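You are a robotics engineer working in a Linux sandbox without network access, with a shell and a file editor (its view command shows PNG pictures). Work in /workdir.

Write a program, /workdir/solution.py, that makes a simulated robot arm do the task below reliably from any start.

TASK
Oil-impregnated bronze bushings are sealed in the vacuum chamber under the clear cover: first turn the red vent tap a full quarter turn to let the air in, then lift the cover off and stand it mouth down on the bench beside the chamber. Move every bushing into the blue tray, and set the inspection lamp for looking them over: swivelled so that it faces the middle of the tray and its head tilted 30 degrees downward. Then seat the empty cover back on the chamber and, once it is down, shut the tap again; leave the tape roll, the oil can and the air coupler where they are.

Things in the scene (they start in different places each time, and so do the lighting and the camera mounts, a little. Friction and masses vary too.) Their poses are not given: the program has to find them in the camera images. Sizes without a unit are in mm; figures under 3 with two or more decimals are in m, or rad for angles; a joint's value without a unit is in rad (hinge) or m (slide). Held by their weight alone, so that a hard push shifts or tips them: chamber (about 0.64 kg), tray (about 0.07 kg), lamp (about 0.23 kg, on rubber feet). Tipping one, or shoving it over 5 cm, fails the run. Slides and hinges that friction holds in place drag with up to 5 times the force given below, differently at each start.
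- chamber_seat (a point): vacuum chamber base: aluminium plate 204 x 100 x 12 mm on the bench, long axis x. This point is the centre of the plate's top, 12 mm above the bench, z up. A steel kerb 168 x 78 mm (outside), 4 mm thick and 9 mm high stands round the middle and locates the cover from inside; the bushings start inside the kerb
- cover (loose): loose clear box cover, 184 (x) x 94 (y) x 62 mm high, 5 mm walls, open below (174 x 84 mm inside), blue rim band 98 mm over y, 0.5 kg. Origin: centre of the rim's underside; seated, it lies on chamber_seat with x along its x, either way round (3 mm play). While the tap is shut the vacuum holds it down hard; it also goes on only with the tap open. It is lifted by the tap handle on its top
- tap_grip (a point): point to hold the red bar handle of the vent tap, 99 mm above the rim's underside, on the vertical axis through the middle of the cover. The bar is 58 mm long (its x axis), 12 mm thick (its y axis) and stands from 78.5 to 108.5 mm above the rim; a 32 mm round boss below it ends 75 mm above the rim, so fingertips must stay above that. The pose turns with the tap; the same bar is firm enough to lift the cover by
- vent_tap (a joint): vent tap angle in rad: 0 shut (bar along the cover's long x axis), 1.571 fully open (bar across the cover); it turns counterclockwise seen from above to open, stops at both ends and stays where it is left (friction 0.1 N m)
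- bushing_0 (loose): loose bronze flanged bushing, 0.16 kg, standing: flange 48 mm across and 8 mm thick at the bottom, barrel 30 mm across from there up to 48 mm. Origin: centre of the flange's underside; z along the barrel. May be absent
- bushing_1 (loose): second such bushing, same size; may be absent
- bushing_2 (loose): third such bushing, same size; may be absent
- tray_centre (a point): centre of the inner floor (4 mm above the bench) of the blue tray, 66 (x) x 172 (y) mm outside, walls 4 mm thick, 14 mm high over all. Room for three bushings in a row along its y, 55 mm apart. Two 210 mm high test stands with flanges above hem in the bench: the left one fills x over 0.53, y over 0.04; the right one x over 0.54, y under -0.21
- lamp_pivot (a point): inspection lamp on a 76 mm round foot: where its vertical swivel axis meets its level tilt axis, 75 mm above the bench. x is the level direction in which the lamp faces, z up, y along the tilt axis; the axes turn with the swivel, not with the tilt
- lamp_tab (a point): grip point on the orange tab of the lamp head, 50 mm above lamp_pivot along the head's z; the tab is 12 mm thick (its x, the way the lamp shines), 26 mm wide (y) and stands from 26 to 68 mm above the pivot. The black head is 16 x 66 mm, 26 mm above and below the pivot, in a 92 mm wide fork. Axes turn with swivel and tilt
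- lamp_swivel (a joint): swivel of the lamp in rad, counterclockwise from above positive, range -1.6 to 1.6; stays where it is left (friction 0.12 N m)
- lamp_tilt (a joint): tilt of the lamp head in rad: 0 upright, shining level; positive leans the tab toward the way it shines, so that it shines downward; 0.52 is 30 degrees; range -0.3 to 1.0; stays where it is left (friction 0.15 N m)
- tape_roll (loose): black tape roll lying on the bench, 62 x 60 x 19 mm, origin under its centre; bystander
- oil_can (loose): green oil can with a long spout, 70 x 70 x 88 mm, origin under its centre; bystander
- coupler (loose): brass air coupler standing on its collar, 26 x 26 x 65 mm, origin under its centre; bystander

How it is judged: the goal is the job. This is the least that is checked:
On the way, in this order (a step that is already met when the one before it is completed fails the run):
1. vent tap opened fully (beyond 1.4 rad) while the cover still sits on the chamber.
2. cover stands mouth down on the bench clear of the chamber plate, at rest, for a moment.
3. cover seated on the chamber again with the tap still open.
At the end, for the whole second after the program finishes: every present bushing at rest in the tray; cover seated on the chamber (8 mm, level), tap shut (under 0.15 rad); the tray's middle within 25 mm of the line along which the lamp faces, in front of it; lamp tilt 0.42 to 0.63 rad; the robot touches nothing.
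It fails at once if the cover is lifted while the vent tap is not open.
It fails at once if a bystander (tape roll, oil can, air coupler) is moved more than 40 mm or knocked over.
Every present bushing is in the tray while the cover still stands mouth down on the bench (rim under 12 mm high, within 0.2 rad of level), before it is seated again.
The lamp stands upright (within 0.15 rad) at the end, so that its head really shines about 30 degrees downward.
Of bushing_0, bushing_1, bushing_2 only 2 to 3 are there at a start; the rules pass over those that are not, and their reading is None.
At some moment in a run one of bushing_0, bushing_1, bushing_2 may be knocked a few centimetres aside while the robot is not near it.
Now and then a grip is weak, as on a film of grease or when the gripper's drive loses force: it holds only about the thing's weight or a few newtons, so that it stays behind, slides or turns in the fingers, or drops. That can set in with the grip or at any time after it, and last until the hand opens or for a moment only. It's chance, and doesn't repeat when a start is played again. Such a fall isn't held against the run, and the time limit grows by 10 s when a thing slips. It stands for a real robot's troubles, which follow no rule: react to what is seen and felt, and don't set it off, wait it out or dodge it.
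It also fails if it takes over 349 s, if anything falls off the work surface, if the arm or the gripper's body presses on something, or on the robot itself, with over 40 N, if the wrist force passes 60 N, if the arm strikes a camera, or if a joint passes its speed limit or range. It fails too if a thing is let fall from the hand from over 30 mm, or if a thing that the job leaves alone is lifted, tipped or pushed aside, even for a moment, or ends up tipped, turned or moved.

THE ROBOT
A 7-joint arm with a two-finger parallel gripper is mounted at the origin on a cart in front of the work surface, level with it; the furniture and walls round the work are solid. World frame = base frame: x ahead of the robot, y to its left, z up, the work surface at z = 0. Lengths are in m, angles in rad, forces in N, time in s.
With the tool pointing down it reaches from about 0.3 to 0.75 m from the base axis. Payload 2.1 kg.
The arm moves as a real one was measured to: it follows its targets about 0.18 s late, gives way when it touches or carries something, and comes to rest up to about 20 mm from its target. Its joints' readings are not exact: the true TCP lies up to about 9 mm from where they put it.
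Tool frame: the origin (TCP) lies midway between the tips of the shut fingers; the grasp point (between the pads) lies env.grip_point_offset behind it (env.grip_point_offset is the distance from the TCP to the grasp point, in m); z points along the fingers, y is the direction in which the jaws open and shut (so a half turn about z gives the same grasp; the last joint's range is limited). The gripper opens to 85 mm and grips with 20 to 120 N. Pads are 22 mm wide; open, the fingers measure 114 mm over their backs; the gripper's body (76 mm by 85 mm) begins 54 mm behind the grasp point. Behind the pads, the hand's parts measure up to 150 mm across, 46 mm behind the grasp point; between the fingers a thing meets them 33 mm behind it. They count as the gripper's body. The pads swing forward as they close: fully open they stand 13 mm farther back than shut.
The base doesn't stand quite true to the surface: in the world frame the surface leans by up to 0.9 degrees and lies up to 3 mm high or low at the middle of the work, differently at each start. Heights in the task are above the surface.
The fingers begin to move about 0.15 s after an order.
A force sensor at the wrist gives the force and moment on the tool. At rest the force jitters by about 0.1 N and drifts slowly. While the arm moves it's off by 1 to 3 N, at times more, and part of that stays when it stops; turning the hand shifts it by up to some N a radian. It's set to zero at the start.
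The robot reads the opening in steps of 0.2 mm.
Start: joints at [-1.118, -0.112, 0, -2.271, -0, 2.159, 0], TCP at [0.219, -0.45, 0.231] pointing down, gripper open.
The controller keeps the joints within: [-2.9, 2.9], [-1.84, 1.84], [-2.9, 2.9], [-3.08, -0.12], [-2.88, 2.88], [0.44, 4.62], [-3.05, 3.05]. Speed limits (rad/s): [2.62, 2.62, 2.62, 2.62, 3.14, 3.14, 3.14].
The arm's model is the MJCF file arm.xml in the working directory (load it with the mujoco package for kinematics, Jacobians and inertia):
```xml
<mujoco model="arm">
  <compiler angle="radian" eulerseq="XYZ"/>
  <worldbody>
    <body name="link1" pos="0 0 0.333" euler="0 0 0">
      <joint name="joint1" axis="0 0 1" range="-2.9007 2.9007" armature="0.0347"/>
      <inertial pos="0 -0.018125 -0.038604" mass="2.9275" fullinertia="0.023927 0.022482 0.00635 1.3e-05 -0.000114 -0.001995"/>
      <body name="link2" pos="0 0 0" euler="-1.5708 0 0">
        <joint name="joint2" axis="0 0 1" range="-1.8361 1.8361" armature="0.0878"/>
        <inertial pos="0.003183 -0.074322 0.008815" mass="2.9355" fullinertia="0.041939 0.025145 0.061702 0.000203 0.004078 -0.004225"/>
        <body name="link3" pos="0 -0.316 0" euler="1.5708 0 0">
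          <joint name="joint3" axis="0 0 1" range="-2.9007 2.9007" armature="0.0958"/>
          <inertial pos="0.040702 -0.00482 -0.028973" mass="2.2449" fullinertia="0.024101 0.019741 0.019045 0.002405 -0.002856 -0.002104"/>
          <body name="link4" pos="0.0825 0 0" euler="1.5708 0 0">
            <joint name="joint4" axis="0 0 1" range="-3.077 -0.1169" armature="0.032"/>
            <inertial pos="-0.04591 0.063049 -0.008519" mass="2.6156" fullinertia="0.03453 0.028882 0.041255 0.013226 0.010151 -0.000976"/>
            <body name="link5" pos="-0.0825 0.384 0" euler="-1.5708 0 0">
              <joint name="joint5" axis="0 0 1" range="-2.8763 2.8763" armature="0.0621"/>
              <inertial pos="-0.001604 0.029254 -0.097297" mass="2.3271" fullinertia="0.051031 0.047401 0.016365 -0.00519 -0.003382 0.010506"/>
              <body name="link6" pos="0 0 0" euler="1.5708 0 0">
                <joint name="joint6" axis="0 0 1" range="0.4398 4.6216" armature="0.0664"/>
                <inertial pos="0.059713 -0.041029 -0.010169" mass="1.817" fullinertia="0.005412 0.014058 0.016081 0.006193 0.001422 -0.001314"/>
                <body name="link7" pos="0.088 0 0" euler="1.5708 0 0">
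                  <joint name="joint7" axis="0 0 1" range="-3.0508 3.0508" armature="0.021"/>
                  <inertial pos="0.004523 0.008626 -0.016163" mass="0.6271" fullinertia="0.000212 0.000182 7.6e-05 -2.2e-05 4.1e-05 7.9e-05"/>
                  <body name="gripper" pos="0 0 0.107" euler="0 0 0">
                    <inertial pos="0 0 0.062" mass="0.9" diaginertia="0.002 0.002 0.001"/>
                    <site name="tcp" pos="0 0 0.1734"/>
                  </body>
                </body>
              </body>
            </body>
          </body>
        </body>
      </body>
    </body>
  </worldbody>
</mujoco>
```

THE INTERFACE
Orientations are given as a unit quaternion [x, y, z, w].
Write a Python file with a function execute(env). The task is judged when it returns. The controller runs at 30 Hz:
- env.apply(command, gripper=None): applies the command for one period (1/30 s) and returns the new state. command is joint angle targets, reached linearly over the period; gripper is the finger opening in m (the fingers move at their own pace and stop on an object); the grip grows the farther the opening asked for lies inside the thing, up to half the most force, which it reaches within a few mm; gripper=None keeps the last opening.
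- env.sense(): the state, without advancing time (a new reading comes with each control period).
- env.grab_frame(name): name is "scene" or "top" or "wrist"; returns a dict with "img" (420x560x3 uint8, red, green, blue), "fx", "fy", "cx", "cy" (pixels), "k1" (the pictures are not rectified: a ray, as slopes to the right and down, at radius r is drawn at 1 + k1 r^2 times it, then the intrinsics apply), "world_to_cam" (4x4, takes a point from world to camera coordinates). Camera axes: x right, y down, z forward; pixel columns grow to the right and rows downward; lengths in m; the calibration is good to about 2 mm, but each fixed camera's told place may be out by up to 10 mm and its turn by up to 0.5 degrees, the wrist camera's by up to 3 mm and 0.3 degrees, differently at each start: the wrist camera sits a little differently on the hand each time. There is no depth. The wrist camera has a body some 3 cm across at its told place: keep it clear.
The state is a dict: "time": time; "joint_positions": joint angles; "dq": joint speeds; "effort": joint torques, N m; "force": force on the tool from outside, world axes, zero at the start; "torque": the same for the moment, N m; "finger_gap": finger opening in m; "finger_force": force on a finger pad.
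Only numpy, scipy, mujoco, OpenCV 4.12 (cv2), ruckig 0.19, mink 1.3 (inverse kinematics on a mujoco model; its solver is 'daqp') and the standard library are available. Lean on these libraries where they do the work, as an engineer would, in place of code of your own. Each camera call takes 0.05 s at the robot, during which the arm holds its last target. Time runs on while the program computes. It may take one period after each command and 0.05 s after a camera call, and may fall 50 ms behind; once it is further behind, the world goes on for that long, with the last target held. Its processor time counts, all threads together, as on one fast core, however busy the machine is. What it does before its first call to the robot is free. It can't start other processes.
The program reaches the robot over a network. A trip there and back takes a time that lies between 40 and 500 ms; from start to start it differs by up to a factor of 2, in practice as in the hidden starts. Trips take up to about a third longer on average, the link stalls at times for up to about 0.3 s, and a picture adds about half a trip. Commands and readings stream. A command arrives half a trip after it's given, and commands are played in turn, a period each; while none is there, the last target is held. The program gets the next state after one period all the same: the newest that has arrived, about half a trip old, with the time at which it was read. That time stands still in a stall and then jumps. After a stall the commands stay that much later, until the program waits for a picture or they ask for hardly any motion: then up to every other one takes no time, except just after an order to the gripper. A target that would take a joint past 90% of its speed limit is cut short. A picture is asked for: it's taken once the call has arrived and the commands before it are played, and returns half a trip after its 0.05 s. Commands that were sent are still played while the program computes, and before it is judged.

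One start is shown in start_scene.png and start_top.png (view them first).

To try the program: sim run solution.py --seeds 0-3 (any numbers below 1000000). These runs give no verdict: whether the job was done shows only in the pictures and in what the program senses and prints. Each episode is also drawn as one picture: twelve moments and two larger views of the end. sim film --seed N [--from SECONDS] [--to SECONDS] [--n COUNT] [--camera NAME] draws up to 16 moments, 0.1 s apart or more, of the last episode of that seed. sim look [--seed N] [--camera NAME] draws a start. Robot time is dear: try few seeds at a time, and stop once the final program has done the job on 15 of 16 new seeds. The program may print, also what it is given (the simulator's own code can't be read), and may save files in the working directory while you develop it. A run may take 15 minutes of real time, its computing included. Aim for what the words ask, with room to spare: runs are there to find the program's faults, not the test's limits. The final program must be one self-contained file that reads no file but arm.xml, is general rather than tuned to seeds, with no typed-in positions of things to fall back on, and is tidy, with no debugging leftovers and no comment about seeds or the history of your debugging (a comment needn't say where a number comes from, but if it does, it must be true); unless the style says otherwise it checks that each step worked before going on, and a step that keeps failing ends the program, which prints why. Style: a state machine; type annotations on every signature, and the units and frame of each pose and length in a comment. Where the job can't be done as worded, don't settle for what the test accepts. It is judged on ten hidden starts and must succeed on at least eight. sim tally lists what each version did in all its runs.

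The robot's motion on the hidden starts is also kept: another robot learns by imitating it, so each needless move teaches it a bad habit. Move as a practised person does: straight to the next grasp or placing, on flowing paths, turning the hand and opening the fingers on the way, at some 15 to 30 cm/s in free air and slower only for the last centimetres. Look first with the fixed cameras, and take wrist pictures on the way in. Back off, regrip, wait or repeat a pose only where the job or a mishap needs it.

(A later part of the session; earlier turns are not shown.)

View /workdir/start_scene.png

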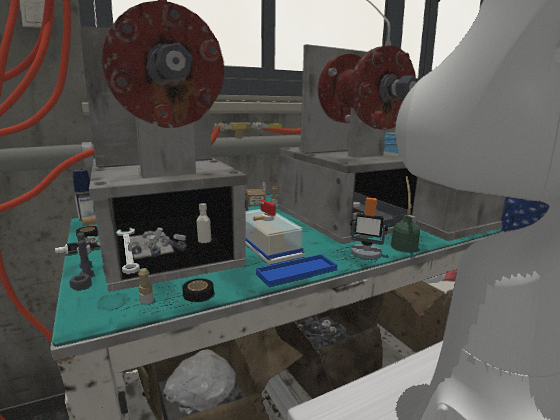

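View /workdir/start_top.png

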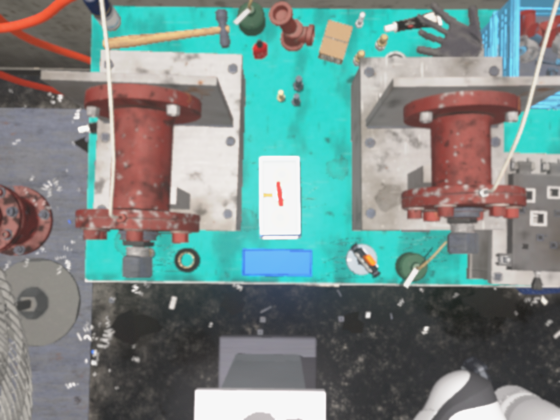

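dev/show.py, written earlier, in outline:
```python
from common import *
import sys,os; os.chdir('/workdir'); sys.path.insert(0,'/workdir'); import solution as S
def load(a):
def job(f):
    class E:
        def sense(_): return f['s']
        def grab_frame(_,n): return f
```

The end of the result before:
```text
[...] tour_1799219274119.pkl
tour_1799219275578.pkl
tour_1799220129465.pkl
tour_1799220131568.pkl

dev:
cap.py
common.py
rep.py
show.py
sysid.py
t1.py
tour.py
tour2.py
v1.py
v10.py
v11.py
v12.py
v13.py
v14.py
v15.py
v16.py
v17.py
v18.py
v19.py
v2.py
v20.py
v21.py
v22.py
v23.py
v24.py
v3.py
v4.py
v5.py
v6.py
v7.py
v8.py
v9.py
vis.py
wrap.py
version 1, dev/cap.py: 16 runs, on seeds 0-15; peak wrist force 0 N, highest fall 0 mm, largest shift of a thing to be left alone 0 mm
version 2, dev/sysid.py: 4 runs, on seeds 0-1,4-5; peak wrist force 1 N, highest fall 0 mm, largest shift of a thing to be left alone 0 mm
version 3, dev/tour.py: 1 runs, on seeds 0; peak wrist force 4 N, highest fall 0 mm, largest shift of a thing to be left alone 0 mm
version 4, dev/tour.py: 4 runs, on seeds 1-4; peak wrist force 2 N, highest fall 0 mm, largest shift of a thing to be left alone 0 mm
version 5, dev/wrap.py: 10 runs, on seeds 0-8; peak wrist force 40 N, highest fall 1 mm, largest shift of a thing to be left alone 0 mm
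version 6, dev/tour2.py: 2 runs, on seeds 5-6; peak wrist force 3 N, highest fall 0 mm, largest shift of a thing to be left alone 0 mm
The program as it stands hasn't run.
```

```bash
cd /workdir; sed -n 1065,1360p solution.py; cat dev/common.py; sim --help; sim run --help
```

```bash
cd /workdir/dev; python show.py 1799221299147 
```

```text
        if self.closing_up and self.seated():
            return State.SHUT_TAP
        if self.cover.tap < TAP_OPEN - 0.08 and tilt_of(self.cover.pose) < 0.07:
            return State.OPEN_TAP
        return self.state_for_carrying()

    def state_for_carrying(self) -> State:
        """Where the gripped cover goes: one that hangs askew is first stood on the bench."""
        hand = compose(self.plate, inverse(self.held))
        level = abs(hand[4] - self.usual_lean()) < 0.06
        return State.SEAT_COVER if self.closing_up and level else State.PARK_COVER

    def turn_tap(self, goal: float) -> None:
        """Turn the gripped tap onto its stop at `goal` (rad), bearing down on the cover."""
        arm = self.arm
        for _ in range(2):
            arm.push, arm.push_point = -8 * UP, np.zeros(3)
            start = make_pose(*self.cover.pose[:3], self.cover.pose[3] + self.cover.tap)
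            angle = goal - self.cover.tap
            turned = self.turn(start, start + make_pose(yaw=angle + 0.025 * np.sign(angle)),
                               1.3, BAR_WIDTH)
            view = self.look() if turned else None
            arm.push = np.zeros(3)
            arm.give_in()
            self.cover.tap = arm.hand[3] - self.cover.pose[3]
            if view is None or abs(arm.gap - BAR_WIDTH) > 0.003:
                break
            self.see_cover(view, [self.cover], 0.02)
            by_hand = arm.hand[3] - self.cover.pose[3]
            if max(abs(self.cover.tap - goal), abs(by_hand - goal)) < 0.06:
                self.held = relative(arm.hand, self.cover.pose)
                return
        arm.release(NARROW)
        raise Setback("the tap didn't turn all the way", State.GRIP_TAP)

    def open_tap(self) -> State:
        self.turn_tap(TAP_OPEN)
        return self.state_for_carrying()

    def carry_cover(self, *legs: Leg) -> None:
        """Carry the gripped cover along legs whose goals are poses of the cover."""
        arm, grip = self.arm, inverse(self.held)

        def amiss() -> bool:
            return arm.gap < BAR_WIDTH - 0.005 or arm.force[2] < -14 or np.hypot(*arm.force[:2]) > 10

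        self.cover_moved = True
        arm.push, arm.push_point = COVER_WEIGHT * UP, compose(self.held, make_pose(z=0.045))[:3]
        carried = arm.travel(*(Leg(compose(leg.goal, grip), leg.speed, leg.blend) for leg in legs),
                             watch=amiss)
        self.cover.pose = compose(arm.target, self.held)
        if carried:
            return
        self.cover_astray = True
        slipped = arm.gap < BAR_WIDTH - 0.005
        if not slipped:
            self.lower_until_it_rests()
        arm.release(NARROW)
        raise Setback("the cover slipped from the fingers" if slipped else "the cover caught",
                      State.GRIP_TAP)

    def lower_until_it_rests(self) -> None:
        """Let the gripped cover down where it is, until something bears its weight."""
        arm = self.arm
        arm.hold(0.2)
        arm.give_in()
        arm.travel(Leg(raised(arm.target, -0.09), SLOW), watch=lambda: arm.force[2] > 0.0)
        arm.give_in()

    def park_cover(self) -> State:
        """Lift the cover over the bushings and stand it beside the chamber."""
        arm, start, spot = self.arm, self.cover.pose, self.parking()
        grip, rim = inverse(self.held), box(0.184, 0.098, 0.0, 0.0)

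        def on_low_edge(pose: Array) -> Array:
            """`pose` moved so that the cover falls flat onto the spot from its lowest edge."""
            low = np.argsort(placed([rim], pose)[0][:, 2])[:4]
            return pose + make_pose(*(placed([rim], spot)[0] - placed([rim], pose)[0])[low].mean(axis=0))

        lies = [on_low_edge(spot + make_pose(pitch=share * start[4], roll=share * start[5]))
                for share in np.linspace(0, 1, 6)]
        end = roomiest(lies, lambda pose: clearance([compose(pose, grip)], BAR_WIDTH, STANDS))
        height = self.plate[2] + BUSHING_HEIGHT + 0.022  # m, world z of the rim's lowest point
        lift = max(height - placed([rim], start)[0][:, 2].min(), 0.01)
        self.carry_cover(Leg(raised(start, lift), BRISK * 1.5, 0.015),
                         Leg(raised(end, height - spot[2]), FAST, 0.012),
                         Leg(raised(end, 0.006), BRISK * 1.25), Leg(raised(end, -0.001), SLOW))
        self.cover.pose = spot
        arm.push = np.zeros(3)
        arm.hold(0.1)
        arm.release(NARROW)
        return State.GRIP_TAP if self.closing_up else State.FIND_BUSHINGS

    def find_bushings(self) -> State:
        """Look over the open chamber and the cover beside it, and farther if a bushing is missing."""
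        self.go_to(compose(self.plate, make_pose(0.015, -0.012, 0.165, BUSHING_YAW)), 0.125, WIDE)
        view = self.look()
        self.see_cover(view, [self.cover], 0.03)
        self.see_plate(view)
        if not self.parked():
            self.cover_astray = True
            raise Setback("the cover doesn't stand clear on the bench", State.GRIP_TAP)
        self.see_tray(view, 0.015)
        self.see_bushings(view)
        for beside in (0.0, 0.13, -0.12):  # m along the tray's y
            if len(self.bushings) >= max(self.bushing_count, 2):
                return State.PICK_BUSHING
            self.go_to(compose(self.tray, make_pose(0.02 if beside else 0.05, beside, 0.24)),
                       0.17, WIDE)
            self.see_bushings(self.look())
        if len(self.bushings) < max(self.bushing_count, 2):
            raise Setback("a bushing is nowhere to be seen", State.FIND_BUSHINGS)
        return State.PICK_BUSHING

    def pick_bushing(self) -> State:
        """Grip the next bushing, with a look at it on the way in."""
        arm, bushing = self.arm, self.next_bushing()
        if bushing is None:
            return State.SET_LAMP
        fresh = arm.target[2] > 0.15 and apart(arm.target, bushing) < 0.09 and tilt_of(bushing) < 0.1
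        if not fresh:
            hover = compose(make_pose(*bushing[:2], self.plate[2], BUSHING_YAW),
                            make_pose(x=0.008, z=0.105))
            self.go_to(roomiest([self.lane(raised(hover, z)) for z in (0.0, 0.04, 0.08, 0.12)],
                                lambda hand: clearance([hand], WIDE, self.blocks())), 0.09, WIDE)
            self.see_bushings(self.look())
            if len(self.bushings) < self.bushing_count:
                raise Setback("a bushing has gone from its place", State.FIND_BUSHINGS)
            bushing = self.next_bushing()
            if bushing is None:
                return State.SET_LAMP
            if apart(arm.target, bushing) > 0.09:
                return State.PICK_BUSHING

        grip, arm.opening = self.barrel_grip(bushing)
        if not arm.grip(BARREL_WIDTH, Leg(raised(grip, 0.048), blend=0.015), Leg(grip, BRISK)):
            arm.release(WIDE)
            raise Setback("no firm grip on the bushing", State.PICK_BUSHING)
        axis = rotation(*relative(arm.hand, bushing)[3:])[:, 2]
        barrel = relative(arm.hand, compose(bushing, make_pose(z=0.03)))
        self.held = compose(make_pose(barrel[0], 0.0, barrel[2], pitch=np.arctan2(axis[0], axis[2])),
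                            make_pose(z=-0.03))
        self.bushings = [b for b in self.bushings if b is not bushing]
        return State.PLACE_BUSHING

    def route_to(self, down: Array) -> list[Leg]:
        """Legs that carry the gripped bushing, as low as is clear, to above the hand pose `down`."""
        start, blocks = self.arm.target, self.blocks()
        hover, load = raised(down, 0.04), placed(BUSHING[:1], self.held)
        routes = []
        for lift in (0.036, 0.062):  # m; the fingers clear a bushing that stays behind
            top = raised(start, lift)
            mouth = make_pose(min(down[0] + 0.04, start[0]), (start[1] + down[1]) / 2, top[2],
                              (start[3] + down[3]) / 2)
            last = [Leg(raised(hover, top[2] - hover[2]), blend=0.012)] if lift > 0.05 else []
            routes += [[Leg(top, BRISK * 1.5, 0.012), *via, *last, Leg(hover)]
                       for via in ([], [Leg(mouth, blend=0.04)])]
        return roomiest(routes, lambda legs: clearance(timed_path(start, legs)[10::2],
                                                       BARREL_WIDTH, blocks, load))

    def place_bushing(self) -> State:
        """Carry the gripped bushing to the tray, look, and set it in a free slot."""
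        arm, (slot, _), blocks = self.arm, self.free_slot(), self.blocks()
        yaws = self.yaws_near(arm.target[3])
        if tilt_of(self.held) > LYING:
            yaws = [self.tray[3] + np.pi / 2, self.tray[3]]
        down = roomiest([self.hand_to_set(self.held, slot, yaw) for yaw in yaws],
                        lambda hand: clearance([hand], WIDE, blocks))
        arm.push, arm.push_point = BUSHING_WEIGHT * UP, np.zeros(3)

        def lost() -> bool:
            return arm.gap < BARREL_WIDTH - 0.005

        view = self.look() if arm.travel(*self.route_to(down), watch=lost) else None
        if view is None or lost():
            x, y = arm.hand[:2]
            self.bushings.append(make_pose(x, y, self.support(np.array([[x, y]]))[0]))
            arm.release(WIDE)
            raise Setback("the bushing slipped from the fingers", State.PICK_BUSHING)

        self.see_tray(view, 0.004)
        for slide in (0.0, 0.01, 0.02):  # m that it may have slid down the pads
            bushing, quality = fit_bushing(view, compose(raised(view.hand, -slide), self.held),
                                           0.003, 0.06)
            if quality > 0.8:
                self.held = relative(view.hand, bushing)
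                break
        slot, _ = self.free_slot()
        down = self.hand_to_set(self.held, slot, down[3])
        down[:2] += (arm.target - view.hand)[:2] / 2
        arm.travel(Leg(raised(down, 0.016), BRISK), Leg(raised(down, 0.004), BRISK), Leg(down, SLOW))
        self.bushings.append(slot if tilt_of(self.held) < LYING else compose(down, self.held))
        arm.release(WIDE)
        return State.PICK_BUSHING

    def set_lamp(self) -> State:
        """Swivel the lamp toward the tray and tilt its head, bearing down so that it stands."""
        arm = self.arm
        hover = compose(make_pose(*self.lamp[:3], self.lamp[3] - np.pi / 2),
                        make_pose(x=0.012, z=0.125))
        self.go_to(hover, 0.16, NARROW)
        view = self.look()
        tabs = [t.mean(axis=0) for t in view.blobs(view.orange, self.lamp[2] + 0.05, 300)]
        tab = min(tabs, key=lambda t: apart(t, self.lamp), default=None)
        if tab is None or apart(tab, self.lamp) > 0.07:
            raise Setback("the lamp's tab isn't in the wrist picture", State.SET_LAMP)
        guess = self.lamp.copy()
        guess[2] = self.tray[2] + PIVOT_HEIGHT
        guess[:2] += (tab - compose(guess, make_pose(z=0.05))[:3])[:2]
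        lamp = fit_lamp(view, guess)
        if lamp is None:
            raise Setback("the lamp can't be made out", State.SET_LAMP)
        self.lamp = lamp

        grips = [compose(lamp, make_pose(y=0.015 * lean, z=TAB_GRIP, yaw=-np.pi / 2, pitch=lean))
                 for lean in np.arange(0, -0.36, -0.05)]
        grip = roomiest(grips, lambda hand: clearance([hand], NARROW, STANDS))
        if not arm.grip(TAB_WIDTH, Leg(compose(grip, make_pose(z=0.048)), blend=0.015),
                        Leg(grip, BRISK)):
            arm.release(NARROW)
            raise Setback("no firm grip on the lamp's tab", State.SET_LAMP)
        goal = make_pose(*lamp[:3], lamp[3] + wrap(self.facing_for_tray() - lamp[3]), LAMP_TILT)
        backward = -rotation((lamp[3] + goal[3]) / 2)[:, 0] * np.sign(goal[4] - lamp[4])
        arm.push, arm.push_point = -20 * UP + 3 * backward, relative(arm.target, lamp)[:3]
        arm.hold(0.2)
        if not self.turn(lamp, goal, 0.7, TAB_WIDTH):
            arm.give_in()
            goal = compose(arm.hand, relative(grip, lamp))
        arm.push, self.lamp = np.zeros(3), goal
        arm.hold(0.2)
        arm.release(NARROW)
        return State.INSPECT

    def inspect(self) -> State:
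        """On the way back to the cover, check the lamp and the tray."""
        arm = self.arm
        middle = (self.lamp + self.tray) / 2
        lookout = make_pose(middle[0] + 0.045, middle[1] + 0.02, 0.215, 0.25)
        arm.travel(Leg(compose(arm.target, make_pose(z=0.055)), BRISK * 1.5, 0.015), Leg(lookout))
        view = self.look()
        lamp = fit_lamp(view, self.lamp)
        self.lamp = self.lamp if lamp is None else lamp
        self.see_tray(view, 0.004)
        self.see_bushings(view)
        if len(self.bushings) < self.bushing_count:
            raise Setback("a bushing has gone from the tray", State.FIND_BUSHINGS)
        if self.next_bushing() is not None:
            raise Setback("a bushing isn't down in the tray", State.PICK_BUSHING)
        if lamp is None or not self.lamp_is_right():
            raise Setback("the lamp isn't set right", State.SET_LAMP)
        self.closing_up = True
        return State.GRIP_TAP

    def seat_cover(self) -> State:
        """Bring the cover over the kerb, look, and let it down."""
        arm, start = self.arm, self.cover.pose
        height = self.plate[2] + KERB_HEIGHT + 0.024  # m, world z of the rim
        self.carry_cover(Leg(raised(start, height - start[2]), BRISK * 1.5, 0.012),
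                         Leg(raised(self.plate, KERB_HEIGHT + 0.018)))
        view = self.look()
        self.see_cover(view, [self.cover], 0.03)
        self.held = relative((view.hand + arm.target) / 2, self.cover.pose)
        if self.state_for_carrying() is State.PARK_COVER:
            raise Setback("the cover has turned in the fingers", State.PARK_COVER)
        self.carry_cover(Leg(raised(self.plate, KERB_HEIGHT + 0.005), BRISK),
                         Leg(raised(self.plate, -0.001), SLOW))
        arm.push = -2 * UP
        arm.hold(0.17)
        self.see_cover(self.look(), [self.cover], 0.03)
        arm.give_in()
        self.held = relative(arm.hand, self.cover.pose)
        if not self.seated():
            raise Setback("the cover didn't go down over the kerb", State.SEAT_COVER)
        return State.SHUT_TAP

    def shut_tap(self) -> State:
        self.turn_tap(0.0)
        return State.WITHDRAW

    def withdraw(self) -> State:
        """Let go, rise clear and check the result."""
        arm = self.arm
        arm.release(NARROW)
        arm.travel(Leg(compose(arm.target, make_pose(z=0.075)), BRISK * 1.5))
        self.see_cover(self.look(), [self.cover], 0.008)
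        if not self.seated() or self.cover.tap > 0.09:
            raise Setback("the chamber isn't shut", State.GRIP_TAP)
        return State.DONE


def execute(env: Any) -> None:
    Job(env).run()
import pickle,glob,numpy as np,cv2
np.set_printoptions(precision=4,suppress=True,linewidth=150)
def starts(): return [pickle.load(open(f,'rb')) for f in sorted(glob.glob('/workdir/data/start_*.pkl'))]
def proj(f,P):
    P=np.asarray(P,float); T=f['world_to_cam']; c=P@T[:3,:3].T+T[:3,3]
    s=c[...,:2]/c[...,2:]; s=s*(1+f['k1']*(s**2).sum(-1,keepdims=True))
    return s*[f['fx'],f['fy']]+[f['cx'],f['cy']]
def ortho(f,x0,x1,y0,y1,z,res):
    xs=np.arange(x1,x0,-res); ys=np.arange(y1,y0,-res)
    X,Y=np.meshgrid(xs,ys,indexing='ij'); uv=proj(f,np.stack([X,Y,X*0+z],-1)).astype(np.float32)
    return cv2.remap(f['img'],uv[...,0],uv[...,1],cv2.INTER_CUBIC)
def save(n,im): cv2.imwrite('/workdir/pics/'+n+'.png',im[...,::-1])
def tile(ims,c):
    while len(ims)%c: ims=ims+[ims[0]*0]
    return np.vstack([np.hstack(ims[i:i+c]) for i in range(0,len(ims),c)])
import mujoco
from scipy.spatial.transform import Rotation as R
m=mujoco.MjModel.from_xml_path('/workdir/arm.xml'); d=mujoco.MjData(m)
def fk(q):
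    d.qpos[:]=q; mujoco.mj_kinematics(m,d); T=np.eye(4); T[:3,3]=d.site_xpos[0]; T[:3,:3]=d.site_xmat[0].reshape(3,3); return T
def plot(name,rows,W=1800,H=190):
    ims=[]
    cols=[(200,0,0),(0,150,0),(0,0,220),(200,130,0),(150,0,150),(0,150,150),(0,0,0)]
    t0=min(np.min(t) for _,c in rows for t,_ in c); t1=max(np.max(t) for _,c in rows for t,_ in c)
    for title,c in rows:
        im=np.full((H,W,3),255,np.uint8); lo=min(np.min(y) for _,y in c); hi=max(np.max(y) for _,y in c)+1e-9
        Y=lambda y:(H-8-(y-lo)/(hi-lo)*(H-16)); X=lambda t:60+(t-t0)/(t1-t0)*(W-65)
        st=10**np.floor(np.log10((hi-lo)/2)); st*=(5 if (hi-lo)/st>15 else 2 if (hi-lo)/st>7 else 1)
        for g in np.arange(np.ceil(lo/st),hi/st)*st:
            cv2.line(im,(60,int(Y(g))),(W,int(Y(g))),(220,)*3); cv2.putText(im,'%.4g'%g,(2,int(Y(g))+4),0,.4,(0,0,0))
        for g in np.arange(np.ceil(t0),t1,1 if t1-t0<45 else 2):
            cv2.line(im,(int(X(g)),0),(int(X(g)),H),(230,)*3); cv2.putText(im,'%d'%g,(int(X(g)),H-2),0,.35,(90,90,90))
        k=0
        for t,y in c:
            y=np.asarray(y).reshape(len(t),-1)
            for j in range(y.shape[1]):
                cv2.polylines(im,[np.c_[X(np.asarray(t)),Y(y[:,j])].astype(np.int32)],False,cols[k%7],1,cv2.LINE_AA); k+=1
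        cv2.putText(im,title,(70,14),0,.5,(0,0,0)); im[-1]=0; ims.append(im)
    save(name,np.vstack(ims))
usage: sim [-h] {run,look,film,tally} ...

positional arguments:
  {run,look,film,tally}

options:
  -h, --help            show this help message and exit
usage: sim run [-h] [--seeds SEEDS] [--film] program

positional arguments:
  program

options:
  -h, --help     show this help message and exit
  --seeds SEEDS
  --film
```

```text
  0.0    0 survey |   0.0    0 grip_tap |   5.3  132 open_tap |   7.4  186 park_cover |   9.9  262 find_bushings |  11.8  306 pick_bushing |  13.9  365 place_bushing |  16.9  440 pick_bushing |  20.5  536 place_bushing |  23.7  618 pick_bushing |  27.5  721 place_bushing |  30.7  808 pick_bushing |  30.7  808 set_lamp |  36.7  977 inspect |  38.4 1017 pick_bushing |  40.0 1050 pick_bushing |  43.3 1130 place_bushing |  45.8 1192 pick_bushing |  45.8 1192 set_lamp |  51.2 1338 inspect |  52.9 1379 pick_bushing |  54.5 1412 set_lamp |  59.2 1536 inspect |  60.9 1577 pick_bushing |  64.2 1655 place_bushing |  66.5 1715 pick_bushing |  66.5 1715 set_lamp |  71.5 1848 inspect |  73.1 1889 grip_tap |  76.8 1980 seat_cover |  80.0 2055 shut_tap |  82.1 2109 withdraw | 
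  3.9 grip_tap       [ 0.651 -0.055  0.18   0.03   0.165  0.005] err [ 0.9 -1.2 -2.2  3.6  1.   5.2] F [-0.7 -0.  -0.5] gap 28.1
  7.4 open_tap       [ 0.638 -0.042  0.103  1.585  0.151  0.002] err [-0.3  1.  -0.7  0.5 -5.6  3.3] F [-0.2 -0.3  8.1] gap 10.7
 11.8 find_bushings  [ 0.652 -0.053  0.181  0.584  0.001 -0.   ] err [ 0.3  0.6 -0.2 -7.5  0.7 -0.4] F [-0.4 -0.4  0.2] gap 44.0
 15.8 place_bushing  [ 0.461 -0.007  0.064  0.6    0.001  0.002] err [-1.1  0.5 -0.9 -0.   0.9  1.6] F [-0.4  0.1 -1.9] gap 28.5
 19.1 pick_bushing   [ 0.646 -0.046  0.118  0.6   -0.001  0.001] err [ 0.7 -0.  -0.3 -0.2 -1.1  1.5] F [-0.7 -0.1  0.1] gap 44.0
 22.6 place_bushing  [ 0.463 -0.113  0.066  0.602 -0.002  0.001] err [-0.5  0.7 -0.2  2.  -1.6  1. ] F [-0.8  0.3 -2.3] gap 28.5
 26.0 pick_bushing   [ 0.699 -0.046  0.117  0.599 -0.001  0.002] err [ 0.7  0.2 -0.3 -0.9 -0.8  1.9] F [-0.6 -0.2  0.2] gap 44.0
 29.6 place_bushing  [ 0.466 -0.058  0.066  0.903 -0.004  0.001] err [ 0.1  2.4  0.4  3.  -3.6  1. ] F [-0.1  0.5 -1.5] gap 28.5
 33.0 set_lamp       [ 0.472 -0.228  0.2    0.865  0.001 -0.   ] err [ 0.1 -0.  -0.1  0.4  1.2 -0.5] F [-0.3  0.5  0.1] gap 28.1
 38.4 inspect        [ 0.51  -0.126  0.214  0.255  0.001  0.003] err [-0.   0.8 -0.5  5.1  0.5  3.3] F [-0.8 -0.4 -0.2] gap 28.1
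 40.0 pick_bushing   [ 0.462 -0.102  0.118  0.603  0.    -0.   ] err [-0.2  0.1  0.1  3.   0.1 -0.1] F [-0.2 -0.1  0.1] gap 44.0
 41.7 pick_bushing   [ 0.48   0.029  0.118  0.599 -0.001  0.002] err [ 0.1 -0.8 -0.3 -1.2 -1.4  1.8] F [-0.6 -0.   0. ] gap 44.0
 44.7 place_bushing  [ 0.468 -0.008  0.066  0.707 -0.002  0.003] err [-0.7 -0.3 -0.5  7.4 -1.6  3. ] F [-0.4  0.2 -1.9] gap 28.5
 48.5 set_lamp       [ 0.477 -0.237  0.202  0.003  0.001 -0.001] err [-0.1 -0.1  0.1 -2.6  0.6 -1. ] F [-0.6  0.5  0.1] gap 28.1
 52.9 inspect        [ 0.509 -0.128  0.215  0.255  0.001  0.003] err [ 0.   0.6 -0.4  5.   0.7  2.5] F [-0.7  0.5  0.1] gap 28.1
 54.5 pick_bushing   [ 0.462 -0.102  0.118  0.603  0.    -0.   ] err [-0.2  0.   0.1  2.9  0.2 -0. ] F [-0.4  0.2  0.1] gap 44.0
 56.5 set_lamp       [ 0.477 -0.236  0.203 -0.01   0.    -0.001] err [-0.2 -0.1 -0.  -4.2  0.3 -1. ] F [-0.3  0.3  0.5] gap 28.1
 60.9 inspect        [ 0.51  -0.127  0.215  0.255  0.001  0.003] err [-0.   0.6 -0.4  5.   0.7  2.5] F [-0.5  0.5  0.3] gap 28.1
 62.5 pick_bushing   [ 0.462 -0.102  0.118  0.603  0.    -0.   ] err [-0.2  0.   0.2  3.2  0.2 -0.2] F [-0.5  0.2  0. ] gap 44.0
 65.4 place_bushing  [ 0.459 -0.114  0.071  0.704 -0.001  0.002] err [-1.  -0.5 -0.8  3.7 -0.5  1.7] F [-0.5  0.1 -2.3] gap 31.5
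 68.8 set_lamp       [ 0.477 -0.235  0.203  0.001  0.    -0.001] err [-0.9  0.1 -0.2 -4.8  0.2 -1.1] F [-0.6  0.5 -0.1] gap 28.1
 73.1 inspect        [ 0.51  -0.127  0.215  0.255  0.001  0.003] err [ 0.   0.6 -0.4  5.   0.7  2.6] F [-0.2  0.7  0.1] gap 28.1
 75.2 grip_tap       [ 0.637 -0.098  0.183  1.57   0.145  0.001] err [ 0.2 -0.1 -0.   6.8 -0.4  1.1] F [-0.4 -0.4  0.1] gap 28.1
 78.5 seat_cover     [ 0.637 -0.042  0.127  1.554  0.142  0.001] err [-0.2  1.4 -0.6  0.3 -0.9  0.7] F [-0.4  0.1 -5.1] gap 10.8
 80.0 seat_cover     [ 0.638 -0.044  0.099  1.555  0.136 -0.002] err [-0.   0.5 -0.   0.8 -1.1  0.9] F [-0.6 -0.2  2.9] gap 10.8
 82.1 shut_tap       [ 0.637 -0.044  0.098 -0.045  0.139 -0.001] err [ 0.3  1.1 -0.1 -0.5  2.9  1.7] F [-0.1  0.3  8.1] gap 10.8
 83.6 withdraw       [ 0.647 -0.044  0.174 -0.045  0.138 -0.004] err [ 0.1 -0.2  0.8 -0.3 -0.8 -3.3] F [-0.2  0.2 -0.2] gap 28.1
```

View /workdir/pics/a.png

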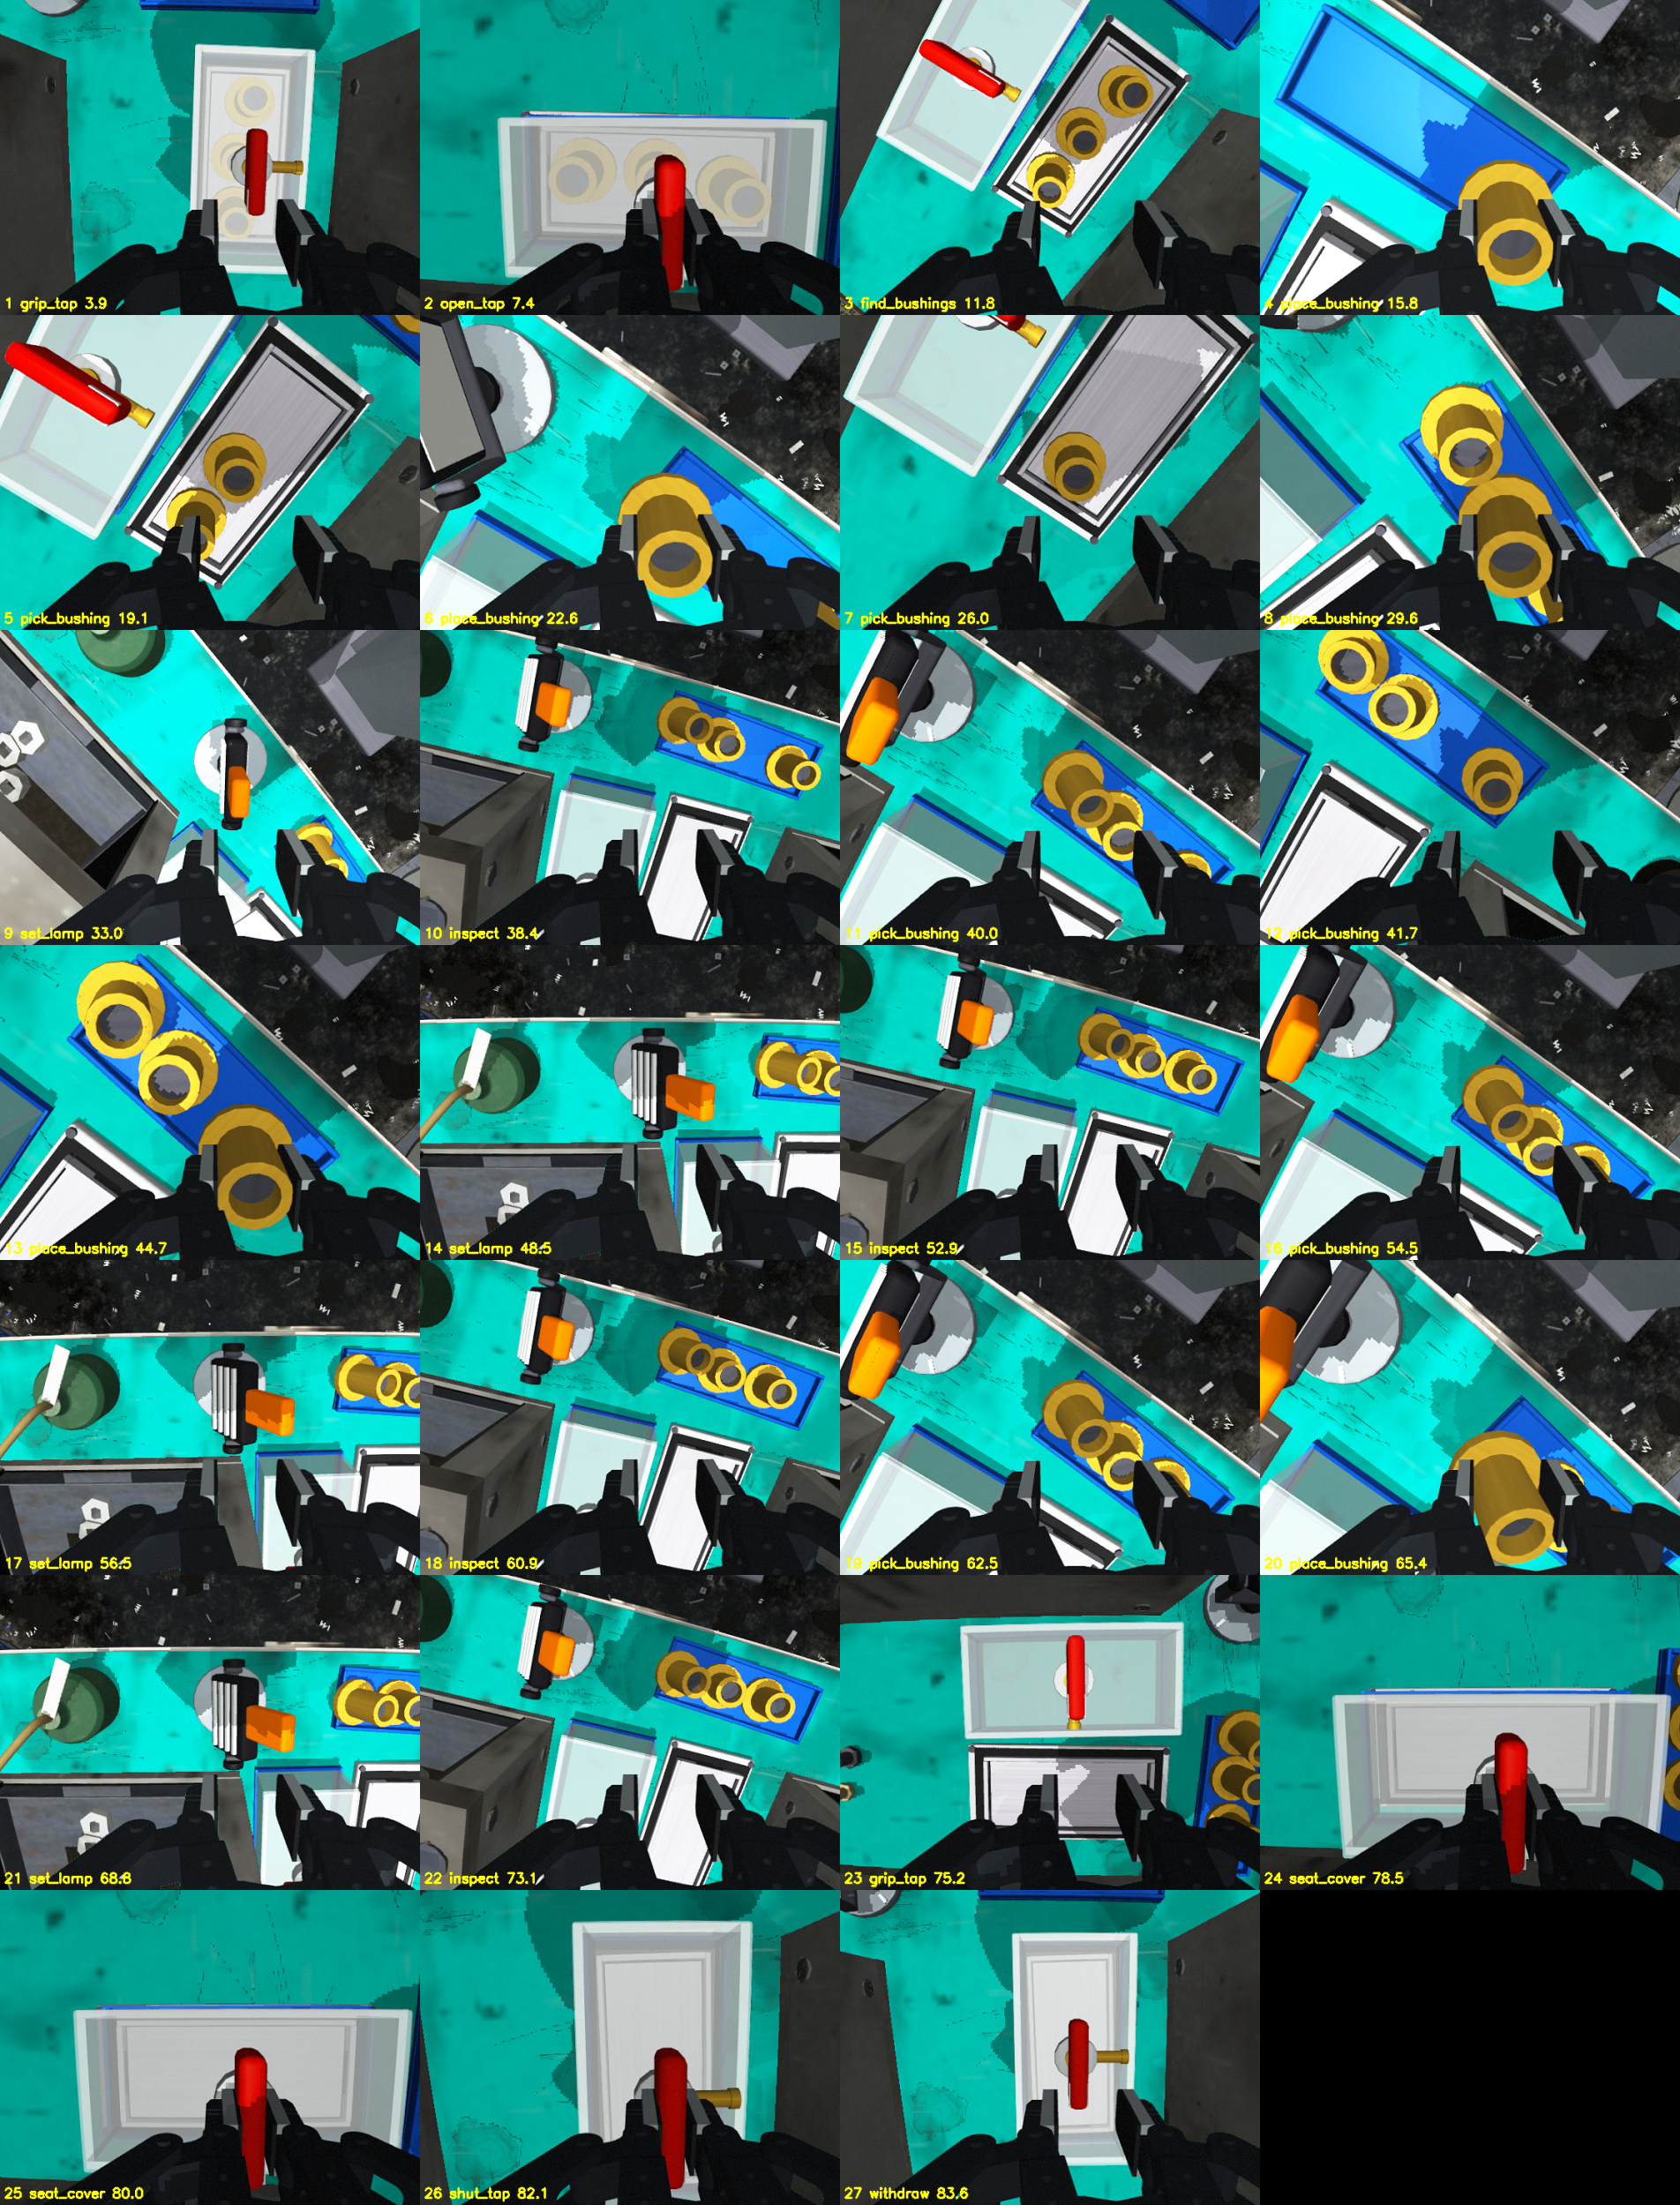

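```bash
cd /workdir/dev; cat > w1.py <<'E'
from show import *
import time
fs=sorted(glob.glob('/workdir/data/run_*'))
for fn in fs:
    L=pickle.load(open(fn,'rb')); ms=[]; sh=[]
    for f in L['pics'][1:]:
        j=job(f); a=j.arm
        m=np.linalg.inv(f['world_to_cam']@S.to_matrix(a.hand_at(f['s']['joint_positions']))); ms.append(m)
    ms=np.array(ms); med=np.median(ms,axis=0)
    print(fn[-17:],'mount dev first',((ms[0]-med)[:3,3]*1e3).round(1),'max',(np.abs(ms-med)[:,:3,3].max(0)*1e3).round(1), med[:3,3])
    for f in L['pics'][1:]:
        if f['s']['finger_gap']<.02 or f['st']=='place_bushing': continue
        cam=np.linalg.inv(f['world_to_cam']); v=S.View(f,cam,S.to_pose(cam@np.linalg.inv(med)),f['s']['finger_gap'])
        s=S.camera_shift(v); print('    ',f['st'][:8],None if s is None else (s*1e3).round(1),end='')
    print('\n     used',(L['pics'][-1]['shift']*1e3).round(1))
E
python w1.py
```

```text
1799219911066.pkl mount dev first [-0.1  0.2  0.4] max [1.2 0.6 0.7] [-0.0667 -0.0149  0.1431]
     grip_tap [-3.2 -0.6  0.2]     find_bus [-2.3 -0.4 -3.7]     pick_bus [-2.3 -0.2 -4.1]     set_lamp [-3.1 -0.7 -1.9]     inspect [-2.4 -0.2 -1.7]     set_lamp None     inspect [-2.5 -0.2 -1.6]     grip_tap [-3.1 -0.6  0.1]     withdraw [-3.1 -0.6  0. ]
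     used [-3.2 -0.8 -0.2]
1799220963721.pkl mount dev first [0.2 0.5 0.3] max [0.2 0.5 0.3] [-0.0668 -0.015   0.1432]
     grip_tap [-2.4  2.5 -0.5]     find_bus None
     used [-2.6  2.1 -0.8]
1799220999062.pkl mount dev first [-0.3  0.4  0.9] max [1.  0.5 0.9] [-0.0668 -0.0149  0.1431]
     grip_tap [-3.2  0.1  0.5]     find_bus None     pick_bus [-3.2  0.  -2.2]     set_lamp None     inspect [-3.3  0.1  0.5]     grip_tap [-3.2  0.1  0.6]     withdraw [-3.3  0.1  0.7]
     used [-3.1 -0.1 -0.3]
1799221011711.pkl mount dev first [0.2 0.7 0.4] max [0.5 0.7 0.7] [-0.0668 -0.0149  0.1431]
     grip_tap [-1.4  0.4  0. ]     find_bus None     pick_bus [-0.5  0.5 -4.3]     pick_bus [-0.5  0.4 -4.2]     set_lamp [-0.7  0.5 -2. ]     inspect [-1.1  0.4 -0.8]     grip_tap None     withdraw [-1.4  0.4 -0. ]
     used [-1.7 -0.2 -0.3]
1799221157891.pkl mount dev first [0.1 0.4 0.4] max [0.5 0.7 0.4] [-0.0668 -0.0149  0.1432]
     grip_tap [-2.3  2.5 -0.8]     find_bus None     pick_bus [-1.6  2.8 -4. ]     set_lamp [-1.5  2.8 -2.7]     inspect [-2.6  2.5 -0.1]     grip_tap None     withdraw [-2.4  2.5 -0.1]
     used [-2.4  2.2 -1.1]
1799221233769.pkl mount dev first [-0.2 -0.5  0.7] max [0.5 0.5 0.7] [-0.0668 -0.015   0.1431]
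     grip_tap [-0.6  0.5  3. ]     find_bus None     pick_bus None     set_lamp None     inspect [-0.3  0.5  1.9]     grip_tap None     withdraw [-0.9  0.5  3.6]
     used [-0.7  1.5  2.7]
1799221234181.pkl mount dev first [-0.2 -0.6  0.7] max [0.3 0.6 0.7] [-0.0667 -0.0149  0.1431]
     grip_tap [-1.1  1.4 -0.9]     find_bus None     pick_bus None     set_lamp [-0.2  1.7 -3.2]     inspect [-1.1  1.4 -0.8]     grip_tap None     withdraw [-1.4  1.4 -0.2]
     used [-1.1  2.6 -1.5]
1799221243027.pkl mount dev first [-0.1 -0.8  0.5] max [0.6 0.8 0.6] [-0.0668 -0.0149  0.1431]
     grip_tap [ 1.1 -0.3  1.3]     find_bus None     pick_bus [ 1.  -0.4 -0.6]     pick_bus [ 1.6 -0.1 -1.9]     set_lamp [ 1.9  0.1 -0.9]     inspect None     grip_tap None     withdraw [ 0.7 -0.3  2.4]
     used [0.8 1.  1.4]
1799221299147.pkl mount dev first [-0.3 -0.6  0.8] max [0.5 1.1 0.8] [-0.0668 -0.015   0.1431]
     grip_tap None     find_bus None     pick_bus [-1.1 -0.4 -4.6]     pick_bus None     set_lamp [-0.7 -0.2 -3.6]     inspect [-1.7 -0.6 -1.2]     pick_bus None     pick_bus None     set_lamp None     inspect [-1.6 -0.5 -1.4]     pick_bus None     set_lamp None     inspect [-1.6 -0.5 -1.4]     pick_bus None     set_lamp None     inspect [-1.6 -0.5 -1.5]     grip_tap None     withdraw [-3.3 -0.5  3.7]
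     used [-1.2 -0.4 -4.3]
1799221307957.pkl mount dev first [-0.1  0.2  0.6] max [1.3 1.4 0.6] [-0.0668 -0.0149  0.1431]
     grip_tap [-2.   1.4 -0.5]     find_bus None     pick_bus [-1.5  1.5 -3.7]     pick_bus [-1.2  1.8 -4.3]     set_lamp [-2.5  1.   0.6]     inspect [-2.3  1.4  1. ]     grip_tap [-2.1  1.4 -0.2]     withdraw [-2.4  1.4  0.4]
     used [-2.   1.4 -1.1]
```

```bash
cd /workdir/dev; cat > w2.py <<'E'
from show import *
ims=[]
for ts,ns in (('1799221299147',(1,10,27)),('1799221233769',(1,-6,-1)),('1799221011711',(1,5,-1))):
  L=load(ts)
  for n in ns:
    f=L['pics'][n]; j=job(f); j.camera_shift=np.zeros(3); v=j.look()
    k=3; im=cv2.resize(f['img'],None,fx=k,fy=k,interpolation=cv2.INTER_NEAREST)
    e=v.edges((v.light < 200) & ~v.bench & ~v.red & ~v.orange, fingers=True)
    sl=e[:,:2]/v.focal; px=sl*(1+v.k1*(sl**2).sum(1,keepdims=True))*v.focal+v.centre
    for p in px: cv2.circle(im,tuple(((p+.5)*k).astype(int).tolist()),1,(255,0,255),-1)
    ims.append(im[245*k:335*k,240*k:430*k]); print(f['st'],v.light[285,262:292], v.light[285,360:400])
save('a',tile(ims,3))
E
python w2.py
```

View /workdir/pics/a.png

```text
grip_tap [ 20  19  18  19  14  20  29  68  84  77  79  82  82  77  77  74  77  79  79  81  80  75  77  35  13  19   7  23 118 229] [221 222 225 222 221 208 192 198 121   1  11  13   7  16   9   6  16  10   9  13  10   9  13  14  18  14  33  67  76  80  79  80  79  78  82  77  75
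  78  79  77]
inspect [ 24  22  22  16  20  17  24  79  88  85  93  88  87  89  89  89  84  90  88  89  89  90  89  43  13  21  19  23 108 216] [245 247 247 247 247 247 249 254 176   0   8  17  12  13  17  12  15  16  11  11  14  17  21  17  18  12  38  74  87  91  90  87  88  83  89  84  87
  89  87  96]
withdraw [ 18  20  14  16  15  22  21  66  81  79  82  77  78  81  80  80  78  82  81  76  81  84  77  38  18  10   8  21 111 233] [217 221 225 225 214 187 170 170 101   8  10  15  14  17  17  14   3   9  14   9  16   7  10  19  18  13  36  69  77  79  78  79  76  80  78  80  77
  78  78  79]
grip_tap [ 49  50  49  62  92  95  91  93  92  96  88  90  91  94  92  94  88  96  95  89  60  44  39  41  48 142 252 243 240 240] [230 229 237 164  23  36  41  35  41  41  35  39  37  34  39  37  33  43  34  38  39  36  41  40  30  78  92  88  89  85  86  90  88  88  89  89  89
  89  86  90]
inspect [ 56  63  61  59 100 105  97  96  99  98 103  99  99 101  95  98  98  98 101  96  67  42  49  46  50 147 253 244 243 243] [247 249 255 198  33  44  48  47  44  52  44  46  47  47  50  46  40  47  41  40  44  46  44  45  35  84  96  97  96  98  96  96  96  94  99  96  95
  93  95  97]
withdraw [ 56  55  56  58 100  98  97  95  99  95 101  93  96  99  98  99  94  98 102  95  63  44  46  44  49 149 254 246 244 243] [244 234 212 142  38  45  47  45  45  48  43  49  44  49  42  40  46  45  46  44  41  41  42  41  41  82  95  97  94  93  93  91  93  92  91  91  93
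  91  92  90]
grip_tap [ 22  25  30  29  62  99  94  94  92  92  92  96  90  91  87  97  93  90  94  91  85  17  18  18  13  83 217 243 240 238] [211 205 207 211 214 137   5  17  22  21  19  24  20  24  19  20  19  19  20  20  22  20  23  20  36  92  92  92  89  95  93  96  94  88  87  89  93
  89  90  93]
pick_bushing [ 19  22  36  98 116 117 116 126 118 117 118 115 102  99 100 107 105 105 106 108 107 103 104 106 105 109 105  98 107 105] [ 86  88  93  95 101  95 218 246 170  58  41  43  45  43  42  42  43  29 204 245 240 198 204 211 209 209 208 215 172  41  20  24  22  21  19  23  20
  20  20  24]
withdraw [ 24  24  27  29  60  95  89  92  88  91  91  88  88  88  93  88  85  89  88  89  85  13  20  19  16  77 212 241 235 235] [222 218 225 211 211 133   9  17  18  21  27  20  21  17  16  16  11  16  19  22  24  23  20  20  38  84  88  91  91  90  88  89  93  88  89  90  93
  92  91  87]
```

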